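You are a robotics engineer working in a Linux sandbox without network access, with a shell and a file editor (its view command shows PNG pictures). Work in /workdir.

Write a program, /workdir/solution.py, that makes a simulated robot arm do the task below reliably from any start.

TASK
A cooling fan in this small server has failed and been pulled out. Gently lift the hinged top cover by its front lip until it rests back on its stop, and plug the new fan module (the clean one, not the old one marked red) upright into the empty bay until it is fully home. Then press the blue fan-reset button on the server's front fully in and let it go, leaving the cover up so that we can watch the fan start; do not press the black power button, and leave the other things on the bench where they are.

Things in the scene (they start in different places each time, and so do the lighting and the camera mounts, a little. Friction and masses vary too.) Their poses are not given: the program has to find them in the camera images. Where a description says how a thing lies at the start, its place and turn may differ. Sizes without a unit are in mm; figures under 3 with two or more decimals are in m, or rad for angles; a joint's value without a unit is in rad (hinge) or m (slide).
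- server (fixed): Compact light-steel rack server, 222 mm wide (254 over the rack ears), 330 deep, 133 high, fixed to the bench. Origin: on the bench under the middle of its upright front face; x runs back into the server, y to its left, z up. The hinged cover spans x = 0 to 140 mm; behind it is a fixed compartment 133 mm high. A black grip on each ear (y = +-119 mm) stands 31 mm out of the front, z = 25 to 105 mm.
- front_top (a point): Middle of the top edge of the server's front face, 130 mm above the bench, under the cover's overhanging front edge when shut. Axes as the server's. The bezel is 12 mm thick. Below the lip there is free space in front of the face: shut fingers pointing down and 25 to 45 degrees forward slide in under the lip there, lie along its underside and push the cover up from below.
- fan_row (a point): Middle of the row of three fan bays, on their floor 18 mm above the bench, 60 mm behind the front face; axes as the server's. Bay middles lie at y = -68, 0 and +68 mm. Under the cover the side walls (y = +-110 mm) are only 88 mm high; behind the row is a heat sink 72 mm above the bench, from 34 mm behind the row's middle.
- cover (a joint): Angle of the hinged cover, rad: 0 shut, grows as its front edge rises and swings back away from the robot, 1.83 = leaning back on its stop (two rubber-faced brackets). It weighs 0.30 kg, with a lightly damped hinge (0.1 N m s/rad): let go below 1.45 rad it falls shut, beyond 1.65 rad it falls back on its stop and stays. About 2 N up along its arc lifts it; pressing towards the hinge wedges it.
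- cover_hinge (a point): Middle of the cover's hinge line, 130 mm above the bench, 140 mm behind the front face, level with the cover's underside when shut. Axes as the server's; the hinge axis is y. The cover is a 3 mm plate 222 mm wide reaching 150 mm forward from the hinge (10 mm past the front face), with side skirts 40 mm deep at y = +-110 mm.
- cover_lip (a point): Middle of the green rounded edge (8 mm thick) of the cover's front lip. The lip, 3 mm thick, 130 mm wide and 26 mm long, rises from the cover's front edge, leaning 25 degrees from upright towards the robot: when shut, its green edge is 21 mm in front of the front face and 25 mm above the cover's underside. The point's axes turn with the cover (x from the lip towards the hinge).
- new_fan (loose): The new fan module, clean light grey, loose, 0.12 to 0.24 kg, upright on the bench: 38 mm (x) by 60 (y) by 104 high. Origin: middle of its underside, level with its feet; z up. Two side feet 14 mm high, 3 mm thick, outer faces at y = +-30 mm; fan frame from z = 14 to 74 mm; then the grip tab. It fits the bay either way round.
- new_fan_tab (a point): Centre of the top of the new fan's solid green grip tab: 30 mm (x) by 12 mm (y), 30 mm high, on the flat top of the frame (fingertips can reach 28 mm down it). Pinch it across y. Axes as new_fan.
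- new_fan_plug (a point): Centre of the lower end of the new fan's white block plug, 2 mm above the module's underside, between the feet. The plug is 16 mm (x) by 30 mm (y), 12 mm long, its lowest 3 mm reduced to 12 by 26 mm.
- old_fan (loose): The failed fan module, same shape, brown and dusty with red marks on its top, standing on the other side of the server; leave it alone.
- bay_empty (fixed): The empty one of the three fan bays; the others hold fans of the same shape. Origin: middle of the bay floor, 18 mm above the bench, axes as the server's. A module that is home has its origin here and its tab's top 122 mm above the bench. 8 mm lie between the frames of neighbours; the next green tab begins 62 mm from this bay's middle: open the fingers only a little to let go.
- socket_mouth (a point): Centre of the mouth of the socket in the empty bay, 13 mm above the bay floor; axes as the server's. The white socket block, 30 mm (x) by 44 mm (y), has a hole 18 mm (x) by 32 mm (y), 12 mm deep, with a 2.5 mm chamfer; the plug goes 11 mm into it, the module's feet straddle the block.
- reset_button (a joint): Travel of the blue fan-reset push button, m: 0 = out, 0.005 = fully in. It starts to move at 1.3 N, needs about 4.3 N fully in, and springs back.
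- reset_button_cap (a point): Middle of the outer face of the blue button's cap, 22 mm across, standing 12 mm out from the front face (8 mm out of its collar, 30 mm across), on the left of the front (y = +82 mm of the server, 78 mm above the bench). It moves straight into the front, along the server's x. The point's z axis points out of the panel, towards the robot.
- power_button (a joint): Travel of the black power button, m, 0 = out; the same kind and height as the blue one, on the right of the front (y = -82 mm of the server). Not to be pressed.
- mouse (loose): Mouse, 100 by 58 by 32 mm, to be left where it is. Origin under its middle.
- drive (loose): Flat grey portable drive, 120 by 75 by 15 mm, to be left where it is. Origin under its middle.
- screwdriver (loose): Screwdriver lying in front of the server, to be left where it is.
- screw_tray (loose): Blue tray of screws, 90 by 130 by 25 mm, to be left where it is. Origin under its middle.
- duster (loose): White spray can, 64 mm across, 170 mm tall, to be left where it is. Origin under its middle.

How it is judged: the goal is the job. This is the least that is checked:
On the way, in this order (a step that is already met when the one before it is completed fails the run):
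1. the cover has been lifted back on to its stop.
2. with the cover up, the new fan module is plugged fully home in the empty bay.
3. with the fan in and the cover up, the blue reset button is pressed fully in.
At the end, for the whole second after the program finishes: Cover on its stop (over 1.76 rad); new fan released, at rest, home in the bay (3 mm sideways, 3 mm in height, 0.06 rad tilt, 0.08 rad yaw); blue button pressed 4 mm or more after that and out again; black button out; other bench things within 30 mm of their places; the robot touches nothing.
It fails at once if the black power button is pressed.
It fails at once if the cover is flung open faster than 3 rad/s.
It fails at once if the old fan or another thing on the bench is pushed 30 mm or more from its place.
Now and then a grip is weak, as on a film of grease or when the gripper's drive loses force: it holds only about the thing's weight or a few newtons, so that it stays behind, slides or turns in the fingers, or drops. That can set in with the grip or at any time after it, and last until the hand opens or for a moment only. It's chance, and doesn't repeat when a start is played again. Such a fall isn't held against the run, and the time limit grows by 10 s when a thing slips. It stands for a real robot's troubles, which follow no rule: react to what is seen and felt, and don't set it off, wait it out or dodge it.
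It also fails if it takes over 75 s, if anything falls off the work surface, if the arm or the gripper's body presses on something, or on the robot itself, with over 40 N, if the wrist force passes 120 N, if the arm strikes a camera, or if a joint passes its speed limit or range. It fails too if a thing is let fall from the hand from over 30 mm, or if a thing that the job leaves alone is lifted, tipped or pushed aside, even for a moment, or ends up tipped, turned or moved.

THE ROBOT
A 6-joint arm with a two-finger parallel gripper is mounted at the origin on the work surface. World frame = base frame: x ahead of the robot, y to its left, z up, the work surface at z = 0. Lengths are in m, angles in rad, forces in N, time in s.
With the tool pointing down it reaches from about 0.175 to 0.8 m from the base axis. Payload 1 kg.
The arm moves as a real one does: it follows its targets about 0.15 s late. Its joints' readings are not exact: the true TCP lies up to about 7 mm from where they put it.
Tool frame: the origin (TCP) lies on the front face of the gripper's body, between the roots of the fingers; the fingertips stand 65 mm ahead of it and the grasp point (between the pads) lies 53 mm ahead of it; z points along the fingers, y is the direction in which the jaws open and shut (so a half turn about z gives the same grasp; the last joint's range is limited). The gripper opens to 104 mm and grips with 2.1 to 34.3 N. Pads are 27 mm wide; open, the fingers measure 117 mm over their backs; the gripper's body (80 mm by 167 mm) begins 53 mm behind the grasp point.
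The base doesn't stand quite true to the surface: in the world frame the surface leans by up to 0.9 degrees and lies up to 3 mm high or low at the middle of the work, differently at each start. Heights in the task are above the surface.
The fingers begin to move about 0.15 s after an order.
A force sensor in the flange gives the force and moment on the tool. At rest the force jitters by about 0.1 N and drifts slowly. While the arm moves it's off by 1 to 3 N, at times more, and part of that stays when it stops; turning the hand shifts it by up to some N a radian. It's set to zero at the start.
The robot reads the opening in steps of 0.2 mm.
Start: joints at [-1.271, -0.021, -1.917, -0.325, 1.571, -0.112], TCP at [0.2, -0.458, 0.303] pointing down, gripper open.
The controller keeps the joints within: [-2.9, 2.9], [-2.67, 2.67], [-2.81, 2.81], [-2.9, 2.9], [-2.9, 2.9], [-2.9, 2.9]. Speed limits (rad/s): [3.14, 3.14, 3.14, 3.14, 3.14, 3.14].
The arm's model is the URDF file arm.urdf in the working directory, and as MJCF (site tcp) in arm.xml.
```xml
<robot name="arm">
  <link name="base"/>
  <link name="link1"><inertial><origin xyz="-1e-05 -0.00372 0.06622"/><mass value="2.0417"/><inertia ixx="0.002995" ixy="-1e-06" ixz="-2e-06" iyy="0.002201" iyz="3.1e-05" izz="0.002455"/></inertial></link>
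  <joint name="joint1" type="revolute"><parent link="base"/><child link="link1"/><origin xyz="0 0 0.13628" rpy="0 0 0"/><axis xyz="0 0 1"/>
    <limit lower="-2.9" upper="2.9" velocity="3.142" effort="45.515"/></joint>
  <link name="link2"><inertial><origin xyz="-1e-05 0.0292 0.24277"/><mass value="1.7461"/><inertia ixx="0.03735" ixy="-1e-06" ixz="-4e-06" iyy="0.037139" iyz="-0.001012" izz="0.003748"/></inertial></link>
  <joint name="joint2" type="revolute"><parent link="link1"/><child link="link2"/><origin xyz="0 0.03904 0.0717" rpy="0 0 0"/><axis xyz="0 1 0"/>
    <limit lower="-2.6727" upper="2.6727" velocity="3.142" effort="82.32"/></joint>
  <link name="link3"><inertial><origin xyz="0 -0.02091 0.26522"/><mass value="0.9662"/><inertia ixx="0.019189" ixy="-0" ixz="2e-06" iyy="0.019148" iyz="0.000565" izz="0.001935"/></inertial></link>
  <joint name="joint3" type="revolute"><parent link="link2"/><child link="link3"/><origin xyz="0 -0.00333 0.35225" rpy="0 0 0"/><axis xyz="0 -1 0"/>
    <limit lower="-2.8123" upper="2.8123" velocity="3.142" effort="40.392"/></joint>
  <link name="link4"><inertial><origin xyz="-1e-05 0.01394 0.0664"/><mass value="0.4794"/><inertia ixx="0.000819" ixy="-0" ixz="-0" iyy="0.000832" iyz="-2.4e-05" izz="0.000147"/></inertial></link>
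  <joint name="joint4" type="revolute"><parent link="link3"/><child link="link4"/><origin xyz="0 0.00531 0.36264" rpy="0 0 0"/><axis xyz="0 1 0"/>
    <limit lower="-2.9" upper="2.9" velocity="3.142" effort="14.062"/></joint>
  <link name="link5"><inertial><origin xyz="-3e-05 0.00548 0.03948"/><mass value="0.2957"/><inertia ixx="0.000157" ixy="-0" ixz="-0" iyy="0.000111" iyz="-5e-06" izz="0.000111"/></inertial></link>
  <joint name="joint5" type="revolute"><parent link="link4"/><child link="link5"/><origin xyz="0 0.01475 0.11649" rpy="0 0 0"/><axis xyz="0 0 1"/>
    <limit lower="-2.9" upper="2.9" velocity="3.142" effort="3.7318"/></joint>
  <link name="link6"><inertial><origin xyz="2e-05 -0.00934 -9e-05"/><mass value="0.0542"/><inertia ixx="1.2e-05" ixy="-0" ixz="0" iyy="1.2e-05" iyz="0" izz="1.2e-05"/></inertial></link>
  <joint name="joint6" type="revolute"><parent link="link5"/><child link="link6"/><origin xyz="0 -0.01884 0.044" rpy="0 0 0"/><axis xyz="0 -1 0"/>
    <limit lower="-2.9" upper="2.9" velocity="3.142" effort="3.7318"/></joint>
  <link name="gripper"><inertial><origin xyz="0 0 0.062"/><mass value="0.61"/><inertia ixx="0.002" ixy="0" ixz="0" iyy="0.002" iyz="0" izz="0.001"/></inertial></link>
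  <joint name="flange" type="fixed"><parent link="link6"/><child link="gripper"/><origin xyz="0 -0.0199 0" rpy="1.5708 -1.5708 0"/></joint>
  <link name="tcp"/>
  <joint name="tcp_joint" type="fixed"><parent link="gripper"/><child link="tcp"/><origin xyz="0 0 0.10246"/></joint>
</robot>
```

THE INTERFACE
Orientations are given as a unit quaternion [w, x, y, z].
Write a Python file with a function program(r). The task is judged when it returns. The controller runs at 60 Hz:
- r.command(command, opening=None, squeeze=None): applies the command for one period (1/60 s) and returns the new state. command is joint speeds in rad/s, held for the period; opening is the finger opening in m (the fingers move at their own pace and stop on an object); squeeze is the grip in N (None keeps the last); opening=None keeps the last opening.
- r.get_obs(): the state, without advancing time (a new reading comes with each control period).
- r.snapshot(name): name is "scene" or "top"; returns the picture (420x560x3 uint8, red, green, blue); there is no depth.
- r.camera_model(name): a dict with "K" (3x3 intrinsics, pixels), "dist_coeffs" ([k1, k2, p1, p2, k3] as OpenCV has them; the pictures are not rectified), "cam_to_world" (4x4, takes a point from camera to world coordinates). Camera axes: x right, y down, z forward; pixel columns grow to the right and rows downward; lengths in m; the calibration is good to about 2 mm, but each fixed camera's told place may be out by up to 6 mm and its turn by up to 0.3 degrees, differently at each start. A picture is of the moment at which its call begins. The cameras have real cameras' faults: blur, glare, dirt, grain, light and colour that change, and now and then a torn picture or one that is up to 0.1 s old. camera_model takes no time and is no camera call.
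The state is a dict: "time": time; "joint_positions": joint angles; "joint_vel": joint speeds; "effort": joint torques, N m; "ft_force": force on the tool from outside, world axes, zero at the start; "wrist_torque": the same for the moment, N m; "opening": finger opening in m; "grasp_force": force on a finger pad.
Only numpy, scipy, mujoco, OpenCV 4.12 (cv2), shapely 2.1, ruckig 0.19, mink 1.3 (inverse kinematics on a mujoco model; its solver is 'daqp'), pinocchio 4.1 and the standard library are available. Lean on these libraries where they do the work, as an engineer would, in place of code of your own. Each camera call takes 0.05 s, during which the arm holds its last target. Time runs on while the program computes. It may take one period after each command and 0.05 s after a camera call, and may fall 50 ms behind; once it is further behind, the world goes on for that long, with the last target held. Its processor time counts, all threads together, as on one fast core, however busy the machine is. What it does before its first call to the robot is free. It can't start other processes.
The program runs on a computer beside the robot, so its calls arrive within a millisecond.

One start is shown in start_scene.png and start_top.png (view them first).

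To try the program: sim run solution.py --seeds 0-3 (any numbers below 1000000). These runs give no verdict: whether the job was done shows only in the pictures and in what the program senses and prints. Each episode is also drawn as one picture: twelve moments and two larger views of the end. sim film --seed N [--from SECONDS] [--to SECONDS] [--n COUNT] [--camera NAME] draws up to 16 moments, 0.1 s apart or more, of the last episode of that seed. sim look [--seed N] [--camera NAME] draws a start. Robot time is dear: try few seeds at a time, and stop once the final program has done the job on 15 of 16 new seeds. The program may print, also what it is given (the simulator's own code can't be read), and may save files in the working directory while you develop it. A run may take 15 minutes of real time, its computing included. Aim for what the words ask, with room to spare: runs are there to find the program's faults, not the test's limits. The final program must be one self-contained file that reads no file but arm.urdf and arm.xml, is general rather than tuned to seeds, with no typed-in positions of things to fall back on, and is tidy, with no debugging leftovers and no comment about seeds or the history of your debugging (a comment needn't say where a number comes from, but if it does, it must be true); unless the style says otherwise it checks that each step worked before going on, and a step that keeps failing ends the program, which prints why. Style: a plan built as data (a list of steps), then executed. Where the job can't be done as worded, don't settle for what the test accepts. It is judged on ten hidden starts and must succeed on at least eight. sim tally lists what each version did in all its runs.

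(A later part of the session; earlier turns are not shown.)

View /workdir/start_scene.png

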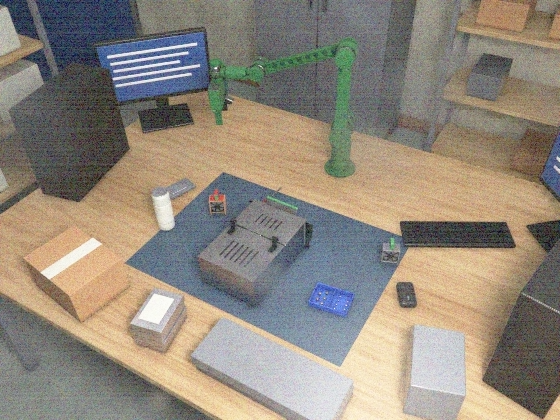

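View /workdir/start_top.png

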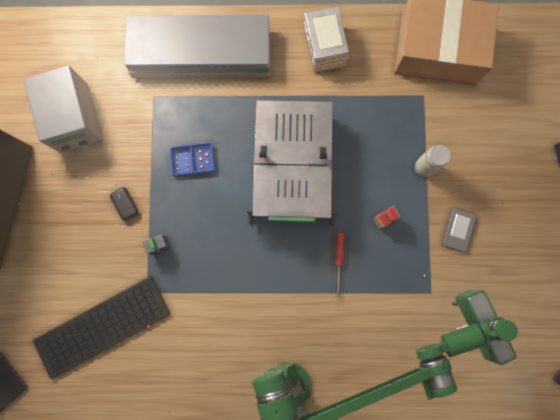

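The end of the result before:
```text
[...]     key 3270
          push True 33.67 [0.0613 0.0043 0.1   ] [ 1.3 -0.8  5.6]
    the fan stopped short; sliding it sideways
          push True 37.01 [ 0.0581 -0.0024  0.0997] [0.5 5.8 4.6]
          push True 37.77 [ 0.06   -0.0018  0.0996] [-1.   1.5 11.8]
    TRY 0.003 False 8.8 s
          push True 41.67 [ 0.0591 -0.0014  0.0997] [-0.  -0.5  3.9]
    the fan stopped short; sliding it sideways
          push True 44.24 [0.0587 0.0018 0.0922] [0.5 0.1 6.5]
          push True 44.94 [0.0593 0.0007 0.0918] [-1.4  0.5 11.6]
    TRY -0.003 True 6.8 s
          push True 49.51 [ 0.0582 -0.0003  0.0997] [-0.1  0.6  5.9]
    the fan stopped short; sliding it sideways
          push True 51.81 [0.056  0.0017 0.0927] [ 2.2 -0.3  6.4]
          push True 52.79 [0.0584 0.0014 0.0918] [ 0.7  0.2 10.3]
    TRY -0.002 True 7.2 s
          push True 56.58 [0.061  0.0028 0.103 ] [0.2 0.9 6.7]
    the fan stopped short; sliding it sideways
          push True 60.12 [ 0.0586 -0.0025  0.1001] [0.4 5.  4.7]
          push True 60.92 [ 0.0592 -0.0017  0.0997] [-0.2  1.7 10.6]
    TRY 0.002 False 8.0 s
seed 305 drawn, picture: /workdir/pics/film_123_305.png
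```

```bash
cd /workdir; python - <<'E'
import pickle,numpy as np
np.set_printoptions(precision=2,suppress=True,linewidth=200)
d=pickle.load(open('data/r3270.pkl','rb'));A=np.array([l[1:] for l in d['log']]);s=d['server'];c,n=np.cos(s[3]),np.sin(s[3]);R=np.array([[c,-n,0],[n,c,0],[0,0,1]])
B=A[(A[:,0]>33)&(A[:,0]<37)][::5];print(np.c_[B[:,0],(B[:,1:4]-s[:3])@R*1e3,(B[:,6:9]-s[:3])@R*1e3,B[:,9:12]@R,B[:,12:15]@R])
E
```

```text
[[ 33.01  60.14   4.2  100.81  60.11   4.3  101.65   0.53  -0.03   0.83  -0.03   0.     0.01]
 [ 33.09  60.14   4.2   99.68  60.09   4.32 100.49   0.09  -0.23   0.31  -0.02  -0.     0.01]
 [ 33.17  60.14   4.2   98.69  60.55   4.3  100.02  -0.31   0.47   3.13  -0.     0.19   0.01]
 [ 33.26  60.06   4.2   98.31  61.16   4.29 100.    -1.2   -0.15   5.23  -0.02   0.28   0.01]
 [ 33.34  59.9    4.2   98.42  61.5    4.28  99.96  -1.42  -0.45   6.47  -0.01   0.4    0.02]
 [ 33.42  59.66   4.2   98.87  61.53   4.27  99.94  -1.52  -0.52   8.03  -0.01   0.47   0.03]
 [ 33.51  59.38   4.2   99.6   61.53   4.28  99.93  -1.73  -0.82   8.15  -0.01   0.48   0.03]
 [ 33.59  59.11   4.21 100.42  61.49   4.27  99.93  -0.87  -0.71   7.89  -0.01   0.33   0.03]
 [ 33.67  59.03   4.21 100.92  61.26   4.28  99.99   1.54  -0.94   5.47  -0.04  -0.25   0.  ]
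 [ 33.76  59.16   4.79 101.3   60.64   4.24  99.98   1.73  -0.45   5.5   -0.02  -0.3   -0.02]
 [ 33.84  59.31   5.38 101.64  60.07   4.17  99.97   1.97  -0.21   4.84   0.04  -0.27   0.  ]
 [ 33.92  59.45   5.96 101.82  59.67   4.27  99.98   2.08   0.19   4.06  -0.    -0.26  -0.  ]
 [ 34.01  59.58   6.54 101.89  59.43   4.3   99.98   1.77   0.08   4.25  -0.01  -0.26   0.  ]
 [ 34.09  59.71   7.13 101.98  59.3    4.35  99.99   1.84   0.25   4.6    0.    -0.28  -0.01]
 [ 34.17  59.86   7.71 102.2   59.15   4.67 100.03   2.28  -0.87   5.14  -0.24  -0.3    0.02]
 [ 34.26  60.03   8.29 102.5   59.1    4.92 100.1    2.47  -2.03   4.71  -0.51  -0.35   0.02]
 [ 34.34  60.23   8.88 102.57  59.03   5.15 100.15   2.94  -2.51   3.34  -0.74  -0.36   0.02]
 [ 34.42  60.43   9.23 102.28  58.99   5.34 100.2    2.86  -3.55   1.65  -0.96  -0.35   0.01]
 [ 34.51  60.61   8.64 101.62  58.99   5.53 100.26   2.22  -4.54   0.77  -1.25  -0.3    0.02]
 [ 34.59  60.69   8.06 101.    59.13   5.54 100.22   0.27  -4.55   3.28  -1.35   0.15   0.04]
 [ 34.67  60.57   7.48 100.93  59.3    5.54 100.18  -1.21  -5.04   4.93  -1.35   0.47   0.04]
 [ 34.76  60.28   6.89 101.12  59.35   5.54 100.17  -1.39  -5.06   4.88  -1.35   0.57   0.04]
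 [ 34.84  59.93   6.31 101.31  59.37   5.47 100.16  -1.62  -4.8    4.83  -1.29   0.59   0.04]
 [ 34.92  59.6    5.73 101.44  59.4    5.37 100.15  -1.79  -4.41   4.42  -1.21   0.56   0.04]
 [ 35.01  59.28   5.14 101.57  59.42   5.23 100.13  -1.72  -4.7    5.26  -1.12   0.54   0.03]
 [ 35.09  58.99   4.56 101.83  59.33   5.12 100.11  -1.18  -4.69   4.43  -1.08   0.35   0.03]
 [ 35.17  58.87   3.98 101.84  59.16   4.98 100.1    0.21  -4.09   3.14  -1.04  -0.     0.01]
 [ 35.26  58.88   3.39 101.52  59.01   4.8  100.1    1.61  -2.94   2.14  -0.93  -0.22   0.02]
 [ 35.34  59.     2.81 101.03  58.97   4.63 100.07   1.85  -3.04   1.91  -0.83  -0.25   0.01]
 [ 35.42  59.09   2.23 100.59  59.     4.47 100.02   1.12  -2.49   2.59  -0.68  -0.09   0.01]
 [ 35.51  59.09   1.64 100.26  59.03   4.31  99.98   0.54  -1.58   3.19  -0.51   0.09   0.02]
 [ 35.59  59.05   1.06 100.05  59.07   4.13  99.94  -0.17  -0.72   3.5   -0.33   0.17   0.01]
 [ 35.67  58.97   0.48  99.93  59.12   3.96  99.91  -0.63   0.29   4.4   -0.13   0.26   0.03]
 [ 35.76  58.83  -0.11 100.05  59.14   3.8   99.87  -0.63   0.7    5.19   0.     0.31   0.03]
 [ 35.84  58.65  -0.69 100.35  59.14   3.82  99.86  -0.72   0.22   5.97   0.01   0.36   0.03]
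 [ 35.92  58.46  -1.27 100.84  59.11   3.96  99.88  -0.34   0.05   6.38  -0.     0.25   0.02]
 [ 36.01  58.4   -1.86 101.26  59.01   3.5   99.86   0.71   1.53   4.55   0.34  -0.03   0.01]
 [ 36.09  58.4   -2.44 101.43  58.66   1.94  99.77   0.96   0.84   4.45   0.26  -0.04   0.  ]
 [ 36.17  58.4   -3.02 101.47  58.37   0.32  99.74   0.77   1.5    3.93   0.28  -0.     0.  ]
 [ 36.26  58.4   -3.61 101.48  58.2   -1.05  99.74   0.97   1.2    3.93   0.26   0.01   0.  ]
 [ 36.34  58.4   -4.19 101.4   58.12  -1.98  99.74   0.88   1.71   2.77   0.39  -0.02   0.01]
 [ 36.42  58.41  -4.77 101.12  58.11  -2.15  99.74   1.09   3.17   2.87   0.61  -0.06  -0.  ]
 [ 36.51  58.41  -5.36 100.93  58.11  -2.28  99.73   0.91   3.64   3.95   0.78  -0.01  -0.  ]
 [ 36.59  58.42  -5.49 100.83  58.12  -2.41  99.72   0.6    4.26   4.52   0.95   0.06  -0.01]
 [ 36.67  58.4   -4.86 100.74  58.14  -2.5   99.72   0.89   5.01   4.86   1.07   0.19  -0.01]
 [ 36.76  58.3   -4.19 100.73  58.15  -2.54  99.71   0.32   5.64   4.96   1.21   0.26  -0.01]
 [ 36.84  58.16  -3.52 100.77  58.16  -2.55  99.71  -0.37   6.11   5.5    1.3    0.31  -0.01]
 [ 36.92  58.    -2.85 100.85  58.14  -2.52  99.72   0.21   5.92   5.04   1.27   0.23   0.01]]
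```

```bash
cd /workdir; md5sum solution.py; sim run solution.py --seeds 400-407 | tee dev/final1.txt | grep -v 'done: [fghlp]\|done: carry\|printed\|drawn'
```

```text
96b5d2ba64e2d06ffb2bc39f345451a8  solution.py
seed 400: ran (43.94 s, 0.14 s of it while the program computed)
  peaks (forces smoothed over 0.04 s; joint_speed as a share of its limit): {'wrist_N': 15.03, 'joint_speed': 0.7}
     42.6 s  done: check the result
seed 401: ran (45.18 s, 0.14 s of it while the program computed)
  peaks (forces smoothed over 0.04 s; joint_speed as a share of its limit): {'wrist_N': 16.65, 'joint_speed': 0.71}
     43.9 s  done: check the result
seed 402: ran (45.62 s, 0.1 s of it while the program computed)
  peaks (forces smoothed over 0.04 s; joint_speed as a share of its limit): {'wrist_N': 15.39, 'joint_speed': 0.71}
     44.3 s  done: check the result
seed 403: ran (45.08 s, 0.12 s of it while the program computed)
  peaks (forces smoothed over 0.04 s; joint_speed as a share of its limit): {'wrist_N': 19.03, 'joint_speed': 0.7}
     43.8 s  done: check the result
seed 404: ran (58.77 s, 0.08 s of it while the program computed)
  peaks (forces smoothed over 0.04 s; joint_speed as a share of its limit): {'wrist_N': 15.13, 'joint_speed': 0.71}
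     30.7 s  could not carry the fan: the grip went weak, so the fan was put back
    the grip feels weak
     57.5 s  done: check the result
seed 405: ran (46.42 s, 0.12 s of it while the program computed)
  peaks (forces smoothed over 0.04 s; joint_speed as a share of its limit): {'wrist_N': 16.7, 'joint_speed': 0.71}
     45.1 s  done: check the result
seed 406: ran (58.4 s, 0.1 s of it while the program computed)
  peaks (forces smoothed over 0.04 s; joint_speed as a share of its limit): {'wrist_N': 15.14, 'joint_speed': 0.71}
     30.6 s  could not carry the fan: the grip went weak, so the fan was put back
     57.1 s  done: check the result
seed 407: ran (43.98 s, 0.15 s of it while the program computed)
  peaks (forces smoothed over 0.04 s; joint_speed as a share of its limit): {'wrist_N': 16.2, 'joint_speed': 0.71}
     42.7 s  done: check the result
8 run
```

```bash
cd /workdir; sim run solution.py --seeds 408-415 | tee dev/final2.txt | grep -v 'done: [fghlp]\|done: carry\|printed\|drawn'; python - <<'E'
import cv2,numpy as np,glob,os
o=[];p=[]
for s in range(400,416):
    f=max(glob.glob('pics/film_*_%d.png'%s),key=os.path.getmtime);im=cv2.imread(f)[675:]
    o.append(cv2.resize(im[90:330,100:520],None,fx=1.15,fy=1.15,interpolation=cv2.INTER_CUBIC))
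cv2.imwrite('a.png',np.vstack([np.hstack(o[i:i+4]) for i in range(0,16,4)]))
E
```

View /workdir/a.png

```text
seed 408: ran (45.38 s, 0.12 s of it while the program computed)
  peaks (forces smoothed over 0.04 s; joint_speed as a share of its limit): {'wrist_N': 15.05, 'joint_speed': 0.71}
     44.1 s  done: check the result
seed 409: ran (46.31 s, 0.23 s of it while the program computed)
  peaks (forces smoothed over 0.04 s; joint_speed as a share of its limit): {'wrist_N': 16.04, 'joint_speed': 0.71}
     45.0 s  done: check the result
seed 410: ran (43.73 s, 0.17 s of it while the program computed)
  peaks (forces smoothed over 0.04 s; joint_speed as a share of its limit): {'wrist_N': 15.13, 'joint_speed': 0.71}
     42.4 s  done: check the result
seed 411: ran (45.27 s, 0.12 s of it while the program computed)
  peaks (forces smoothed over 0.04 s; joint_speed as a share of its limit): {'wrist_N': 15.72, 'joint_speed': 0.71}
     44.0 s  done: check the result
seed 412: ran (45.04 s, 0.17 s of it while the program computed)
  peaks (forces smoothed over 0.04 s; joint_speed as a share of its limit): {'wrist_N': 14.76, 'joint_speed': 0.71}
     43.7 s  done: check the result
seed 413: ran (43.92 s, 0.08 s of it while the program computed)
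  peaks (forces smoothed over 0.04 s; joint_speed as a share of its limit): {'wrist_N': 15.85, 'joint_speed': 0.71}
     42.6 s  done: check the result
seed 414: ran (44.48 s, 0.16 s of it while the program computed)
  peaks (forces smoothed over 0.04 s; joint_speed as a share of its limit): {'wrist_N': 14.96, 'joint_speed': 0.71}
     43.2 s  done: check the result
seed 415: ran (44.77 s, 0.2 s of it while the program computed)
  peaks (forces smoothed over 0.04 s; joint_speed as a share of its limit): {'wrist_N': 15.65, 'joint_speed': 0.71}
     43.5 s  done: check the result
8 run
```

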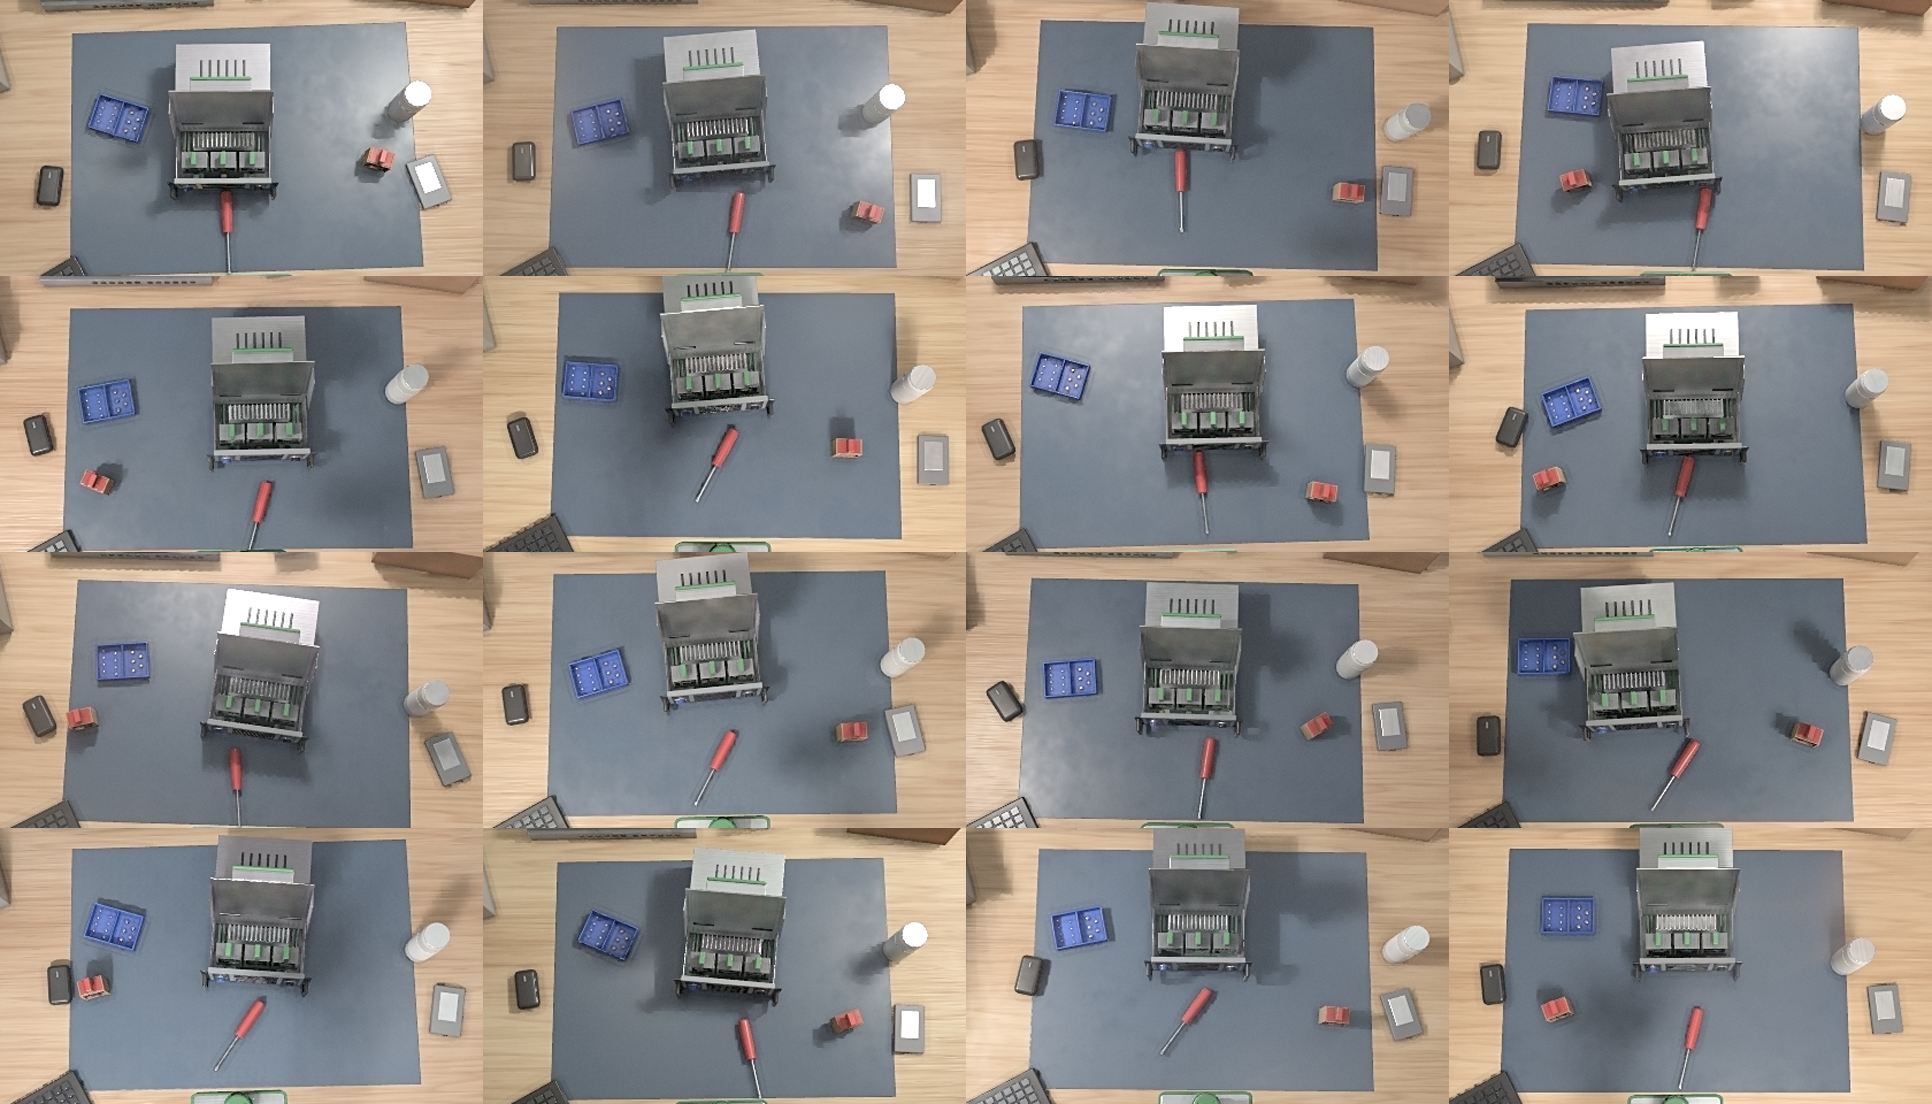

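```bash
cd /workdir; for s in 400 402 403 406; do sim look --seed $s --camera top; done > dev/looks.txt; python - <<'E'
import cv2,numpy as np,glob,os
L=[l.split()[-1] for l in open('dev/looks.txt')];a=[];b=[]
for s,l in zip((400,402,403,406),L):
    f=max(glob.glob('pics/film_*_%d.png'%s),key=os.path.getmtime);e=cv2.imread(f)[675:,:600]
    a.append(cv2.resize(cv2.imread(l),(600,450))[90:380,70:540]);b.append(e[90:380,70:540])
cv2.imwrite('a.png',np.vstack([np.hstack(a),np.hstack(b),np.hstack([cv2.addWeighted(x,.5,y,.5,0) for x,y in zip(a,b)])]))
E
md5sum solution.py; sim tally solution.py | tail -8; grep -n -i 'seed\|debug\|print(' solution.py
```

View /workdir/a.png

```text
96b5d2ba64e2d06ffb2bc39f345451a8  solution.py
version 13, dev/t.py: 8 runs, on seeds 200,203,206-207; peak wrist force 23 N, highest fall 3 mm, largest shift of a thing to be left alone 0 mm
version 14, dev/t.py: 3 runs, on seeds 203,206-207; peak wrist force 17 N, highest fall 0 mm, largest shift of a thing to be left alone 0 mm
version 15, dev/t.py: 4 runs, on seeds 7-8,11,14; peak wrist force 18 N, highest fall 49 mm, largest shift of a thing to be left alone 0 mm
version 16, solution.py: 8 runs, on seeds 300-307; peak wrist force 16 N, highest fall 0 mm, largest shift of a thing to be left alone 0 mm
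version 17, dev/t.py: 3 runs, on seeds 304-306; peak wrist force 15 N, highest fall 0 mm, largest shift of a thing to be left alone 0 mm
version 18, dev/t.py: 2 runs, on seeds 304-305; peak wrist force 15 N, highest fall 0 mm, largest shift of a thing to be left alone 0 mm
version 19, dev/t.py: 1 runs, on seeds 305; peak wrist force 15 N, highest fall 0 mm, largest shift of a thing to be left alone 0 mm
version 20, solution.py as it stands: 16 runs, on seeds 400-415; peak wrist force 19 N, highest fall 0 mm, largest shift of a thing to be left alone 0 mm
565:            print("the grip feels weak" if held else "the fingers missed the tab")
718:            print("the fan stopped short; sliding it sideways")
743:            print("the plug caught on the socket")
801:            print(f"{r.get_obs()['time']:5.1f} s  could not {step.name}: {why}")
803:                print(f"Giving up: could not {step.name} in {step.tries} tries.")
807:            print(f"{r.get_obs()['time']:5.1f} s  done: {step.name}")
```

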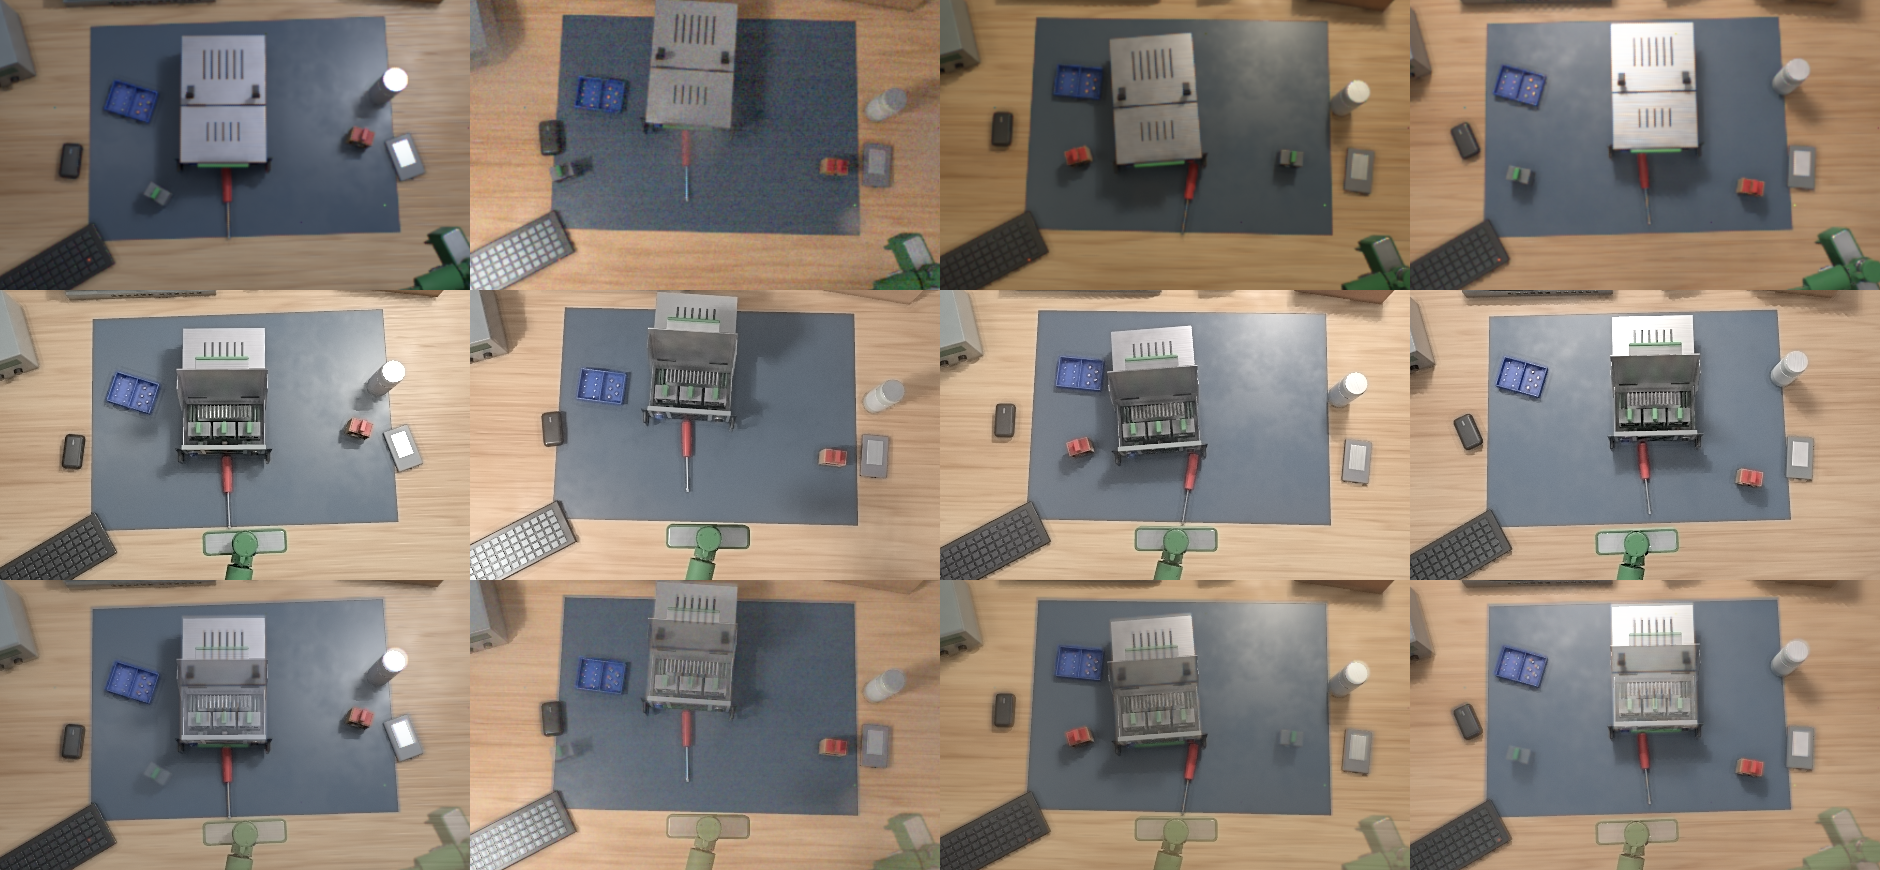

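```bash
cd /workdir; sim tally
```

```text
versions 1-8: 38 runs
version 9, dev/grab2.py: 40 runs, on seeds 100-139; peak wrist force 0 N, highest fall 0 mm, largest shift of a thing to be left alone 0 mm
version 10, dev/t.py: 4 runs, on seeds 8-11; peak wrist force 35 N, highest fall 216 mm, largest shift of a thing to be left alone 0 mm
version 11, dev/t.py: 4 runs, on seeds 8-9,13-14; peak wrist force 16 N, highest fall 125 mm, largest shift of a thing to be left alone 0 mm
version 12, solution.py: 8 runs, on seeds 200-207; peak wrist force 23 N, highest fall 3 mm, largest shift of a thing to be left alone 0 mm
version 13, dev/t.py: 8 runs, on seeds 200,203,206-207; peak wrist force 23 N, highest fall 3 mm, largest shift of a thing to be left alone 0 mm
version 14, dev/t.py: 3 runs, on seeds 203,206-207; peak wrist force 17 N, highest fall 0 mm, largest shift of a thing to be left alone 0 mm
version 15, dev/t.py: 4 runs, on seeds 7-8,11,14; peak wrist force 18 N, highest fall 49 mm, largest shift of a thing to be left alone 0 mm
version 16, solution.py: 8 runs, on seeds 300-307; peak wrist force 16 N, highest fall 0 mm, largest shift of a thing to be left alone 0 mm
version 17, dev/t.py: 3 runs, on seeds 304-306; peak wrist force 15 N, highest fall 0 mm, largest shift of a thing to be left alone 0 mm
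version 18, dev/t.py: 2 runs, on seeds 304-305; peak wrist force 15 N, highest fall 0 mm, largest shift of a thing to be left alone 0 mm
version 19, dev/t.py: 1 runs, on seeds 305; peak wrist force 15 N, highest fall 0 mm, largest shift of a thing to be left alone 0 mm
version 20, solution.py as it stands: 16 runs, on seeds 400-415; peak wrist force 19 N, highest fall 0 mm, largest shift of a thing to be left alone 0 mm
```

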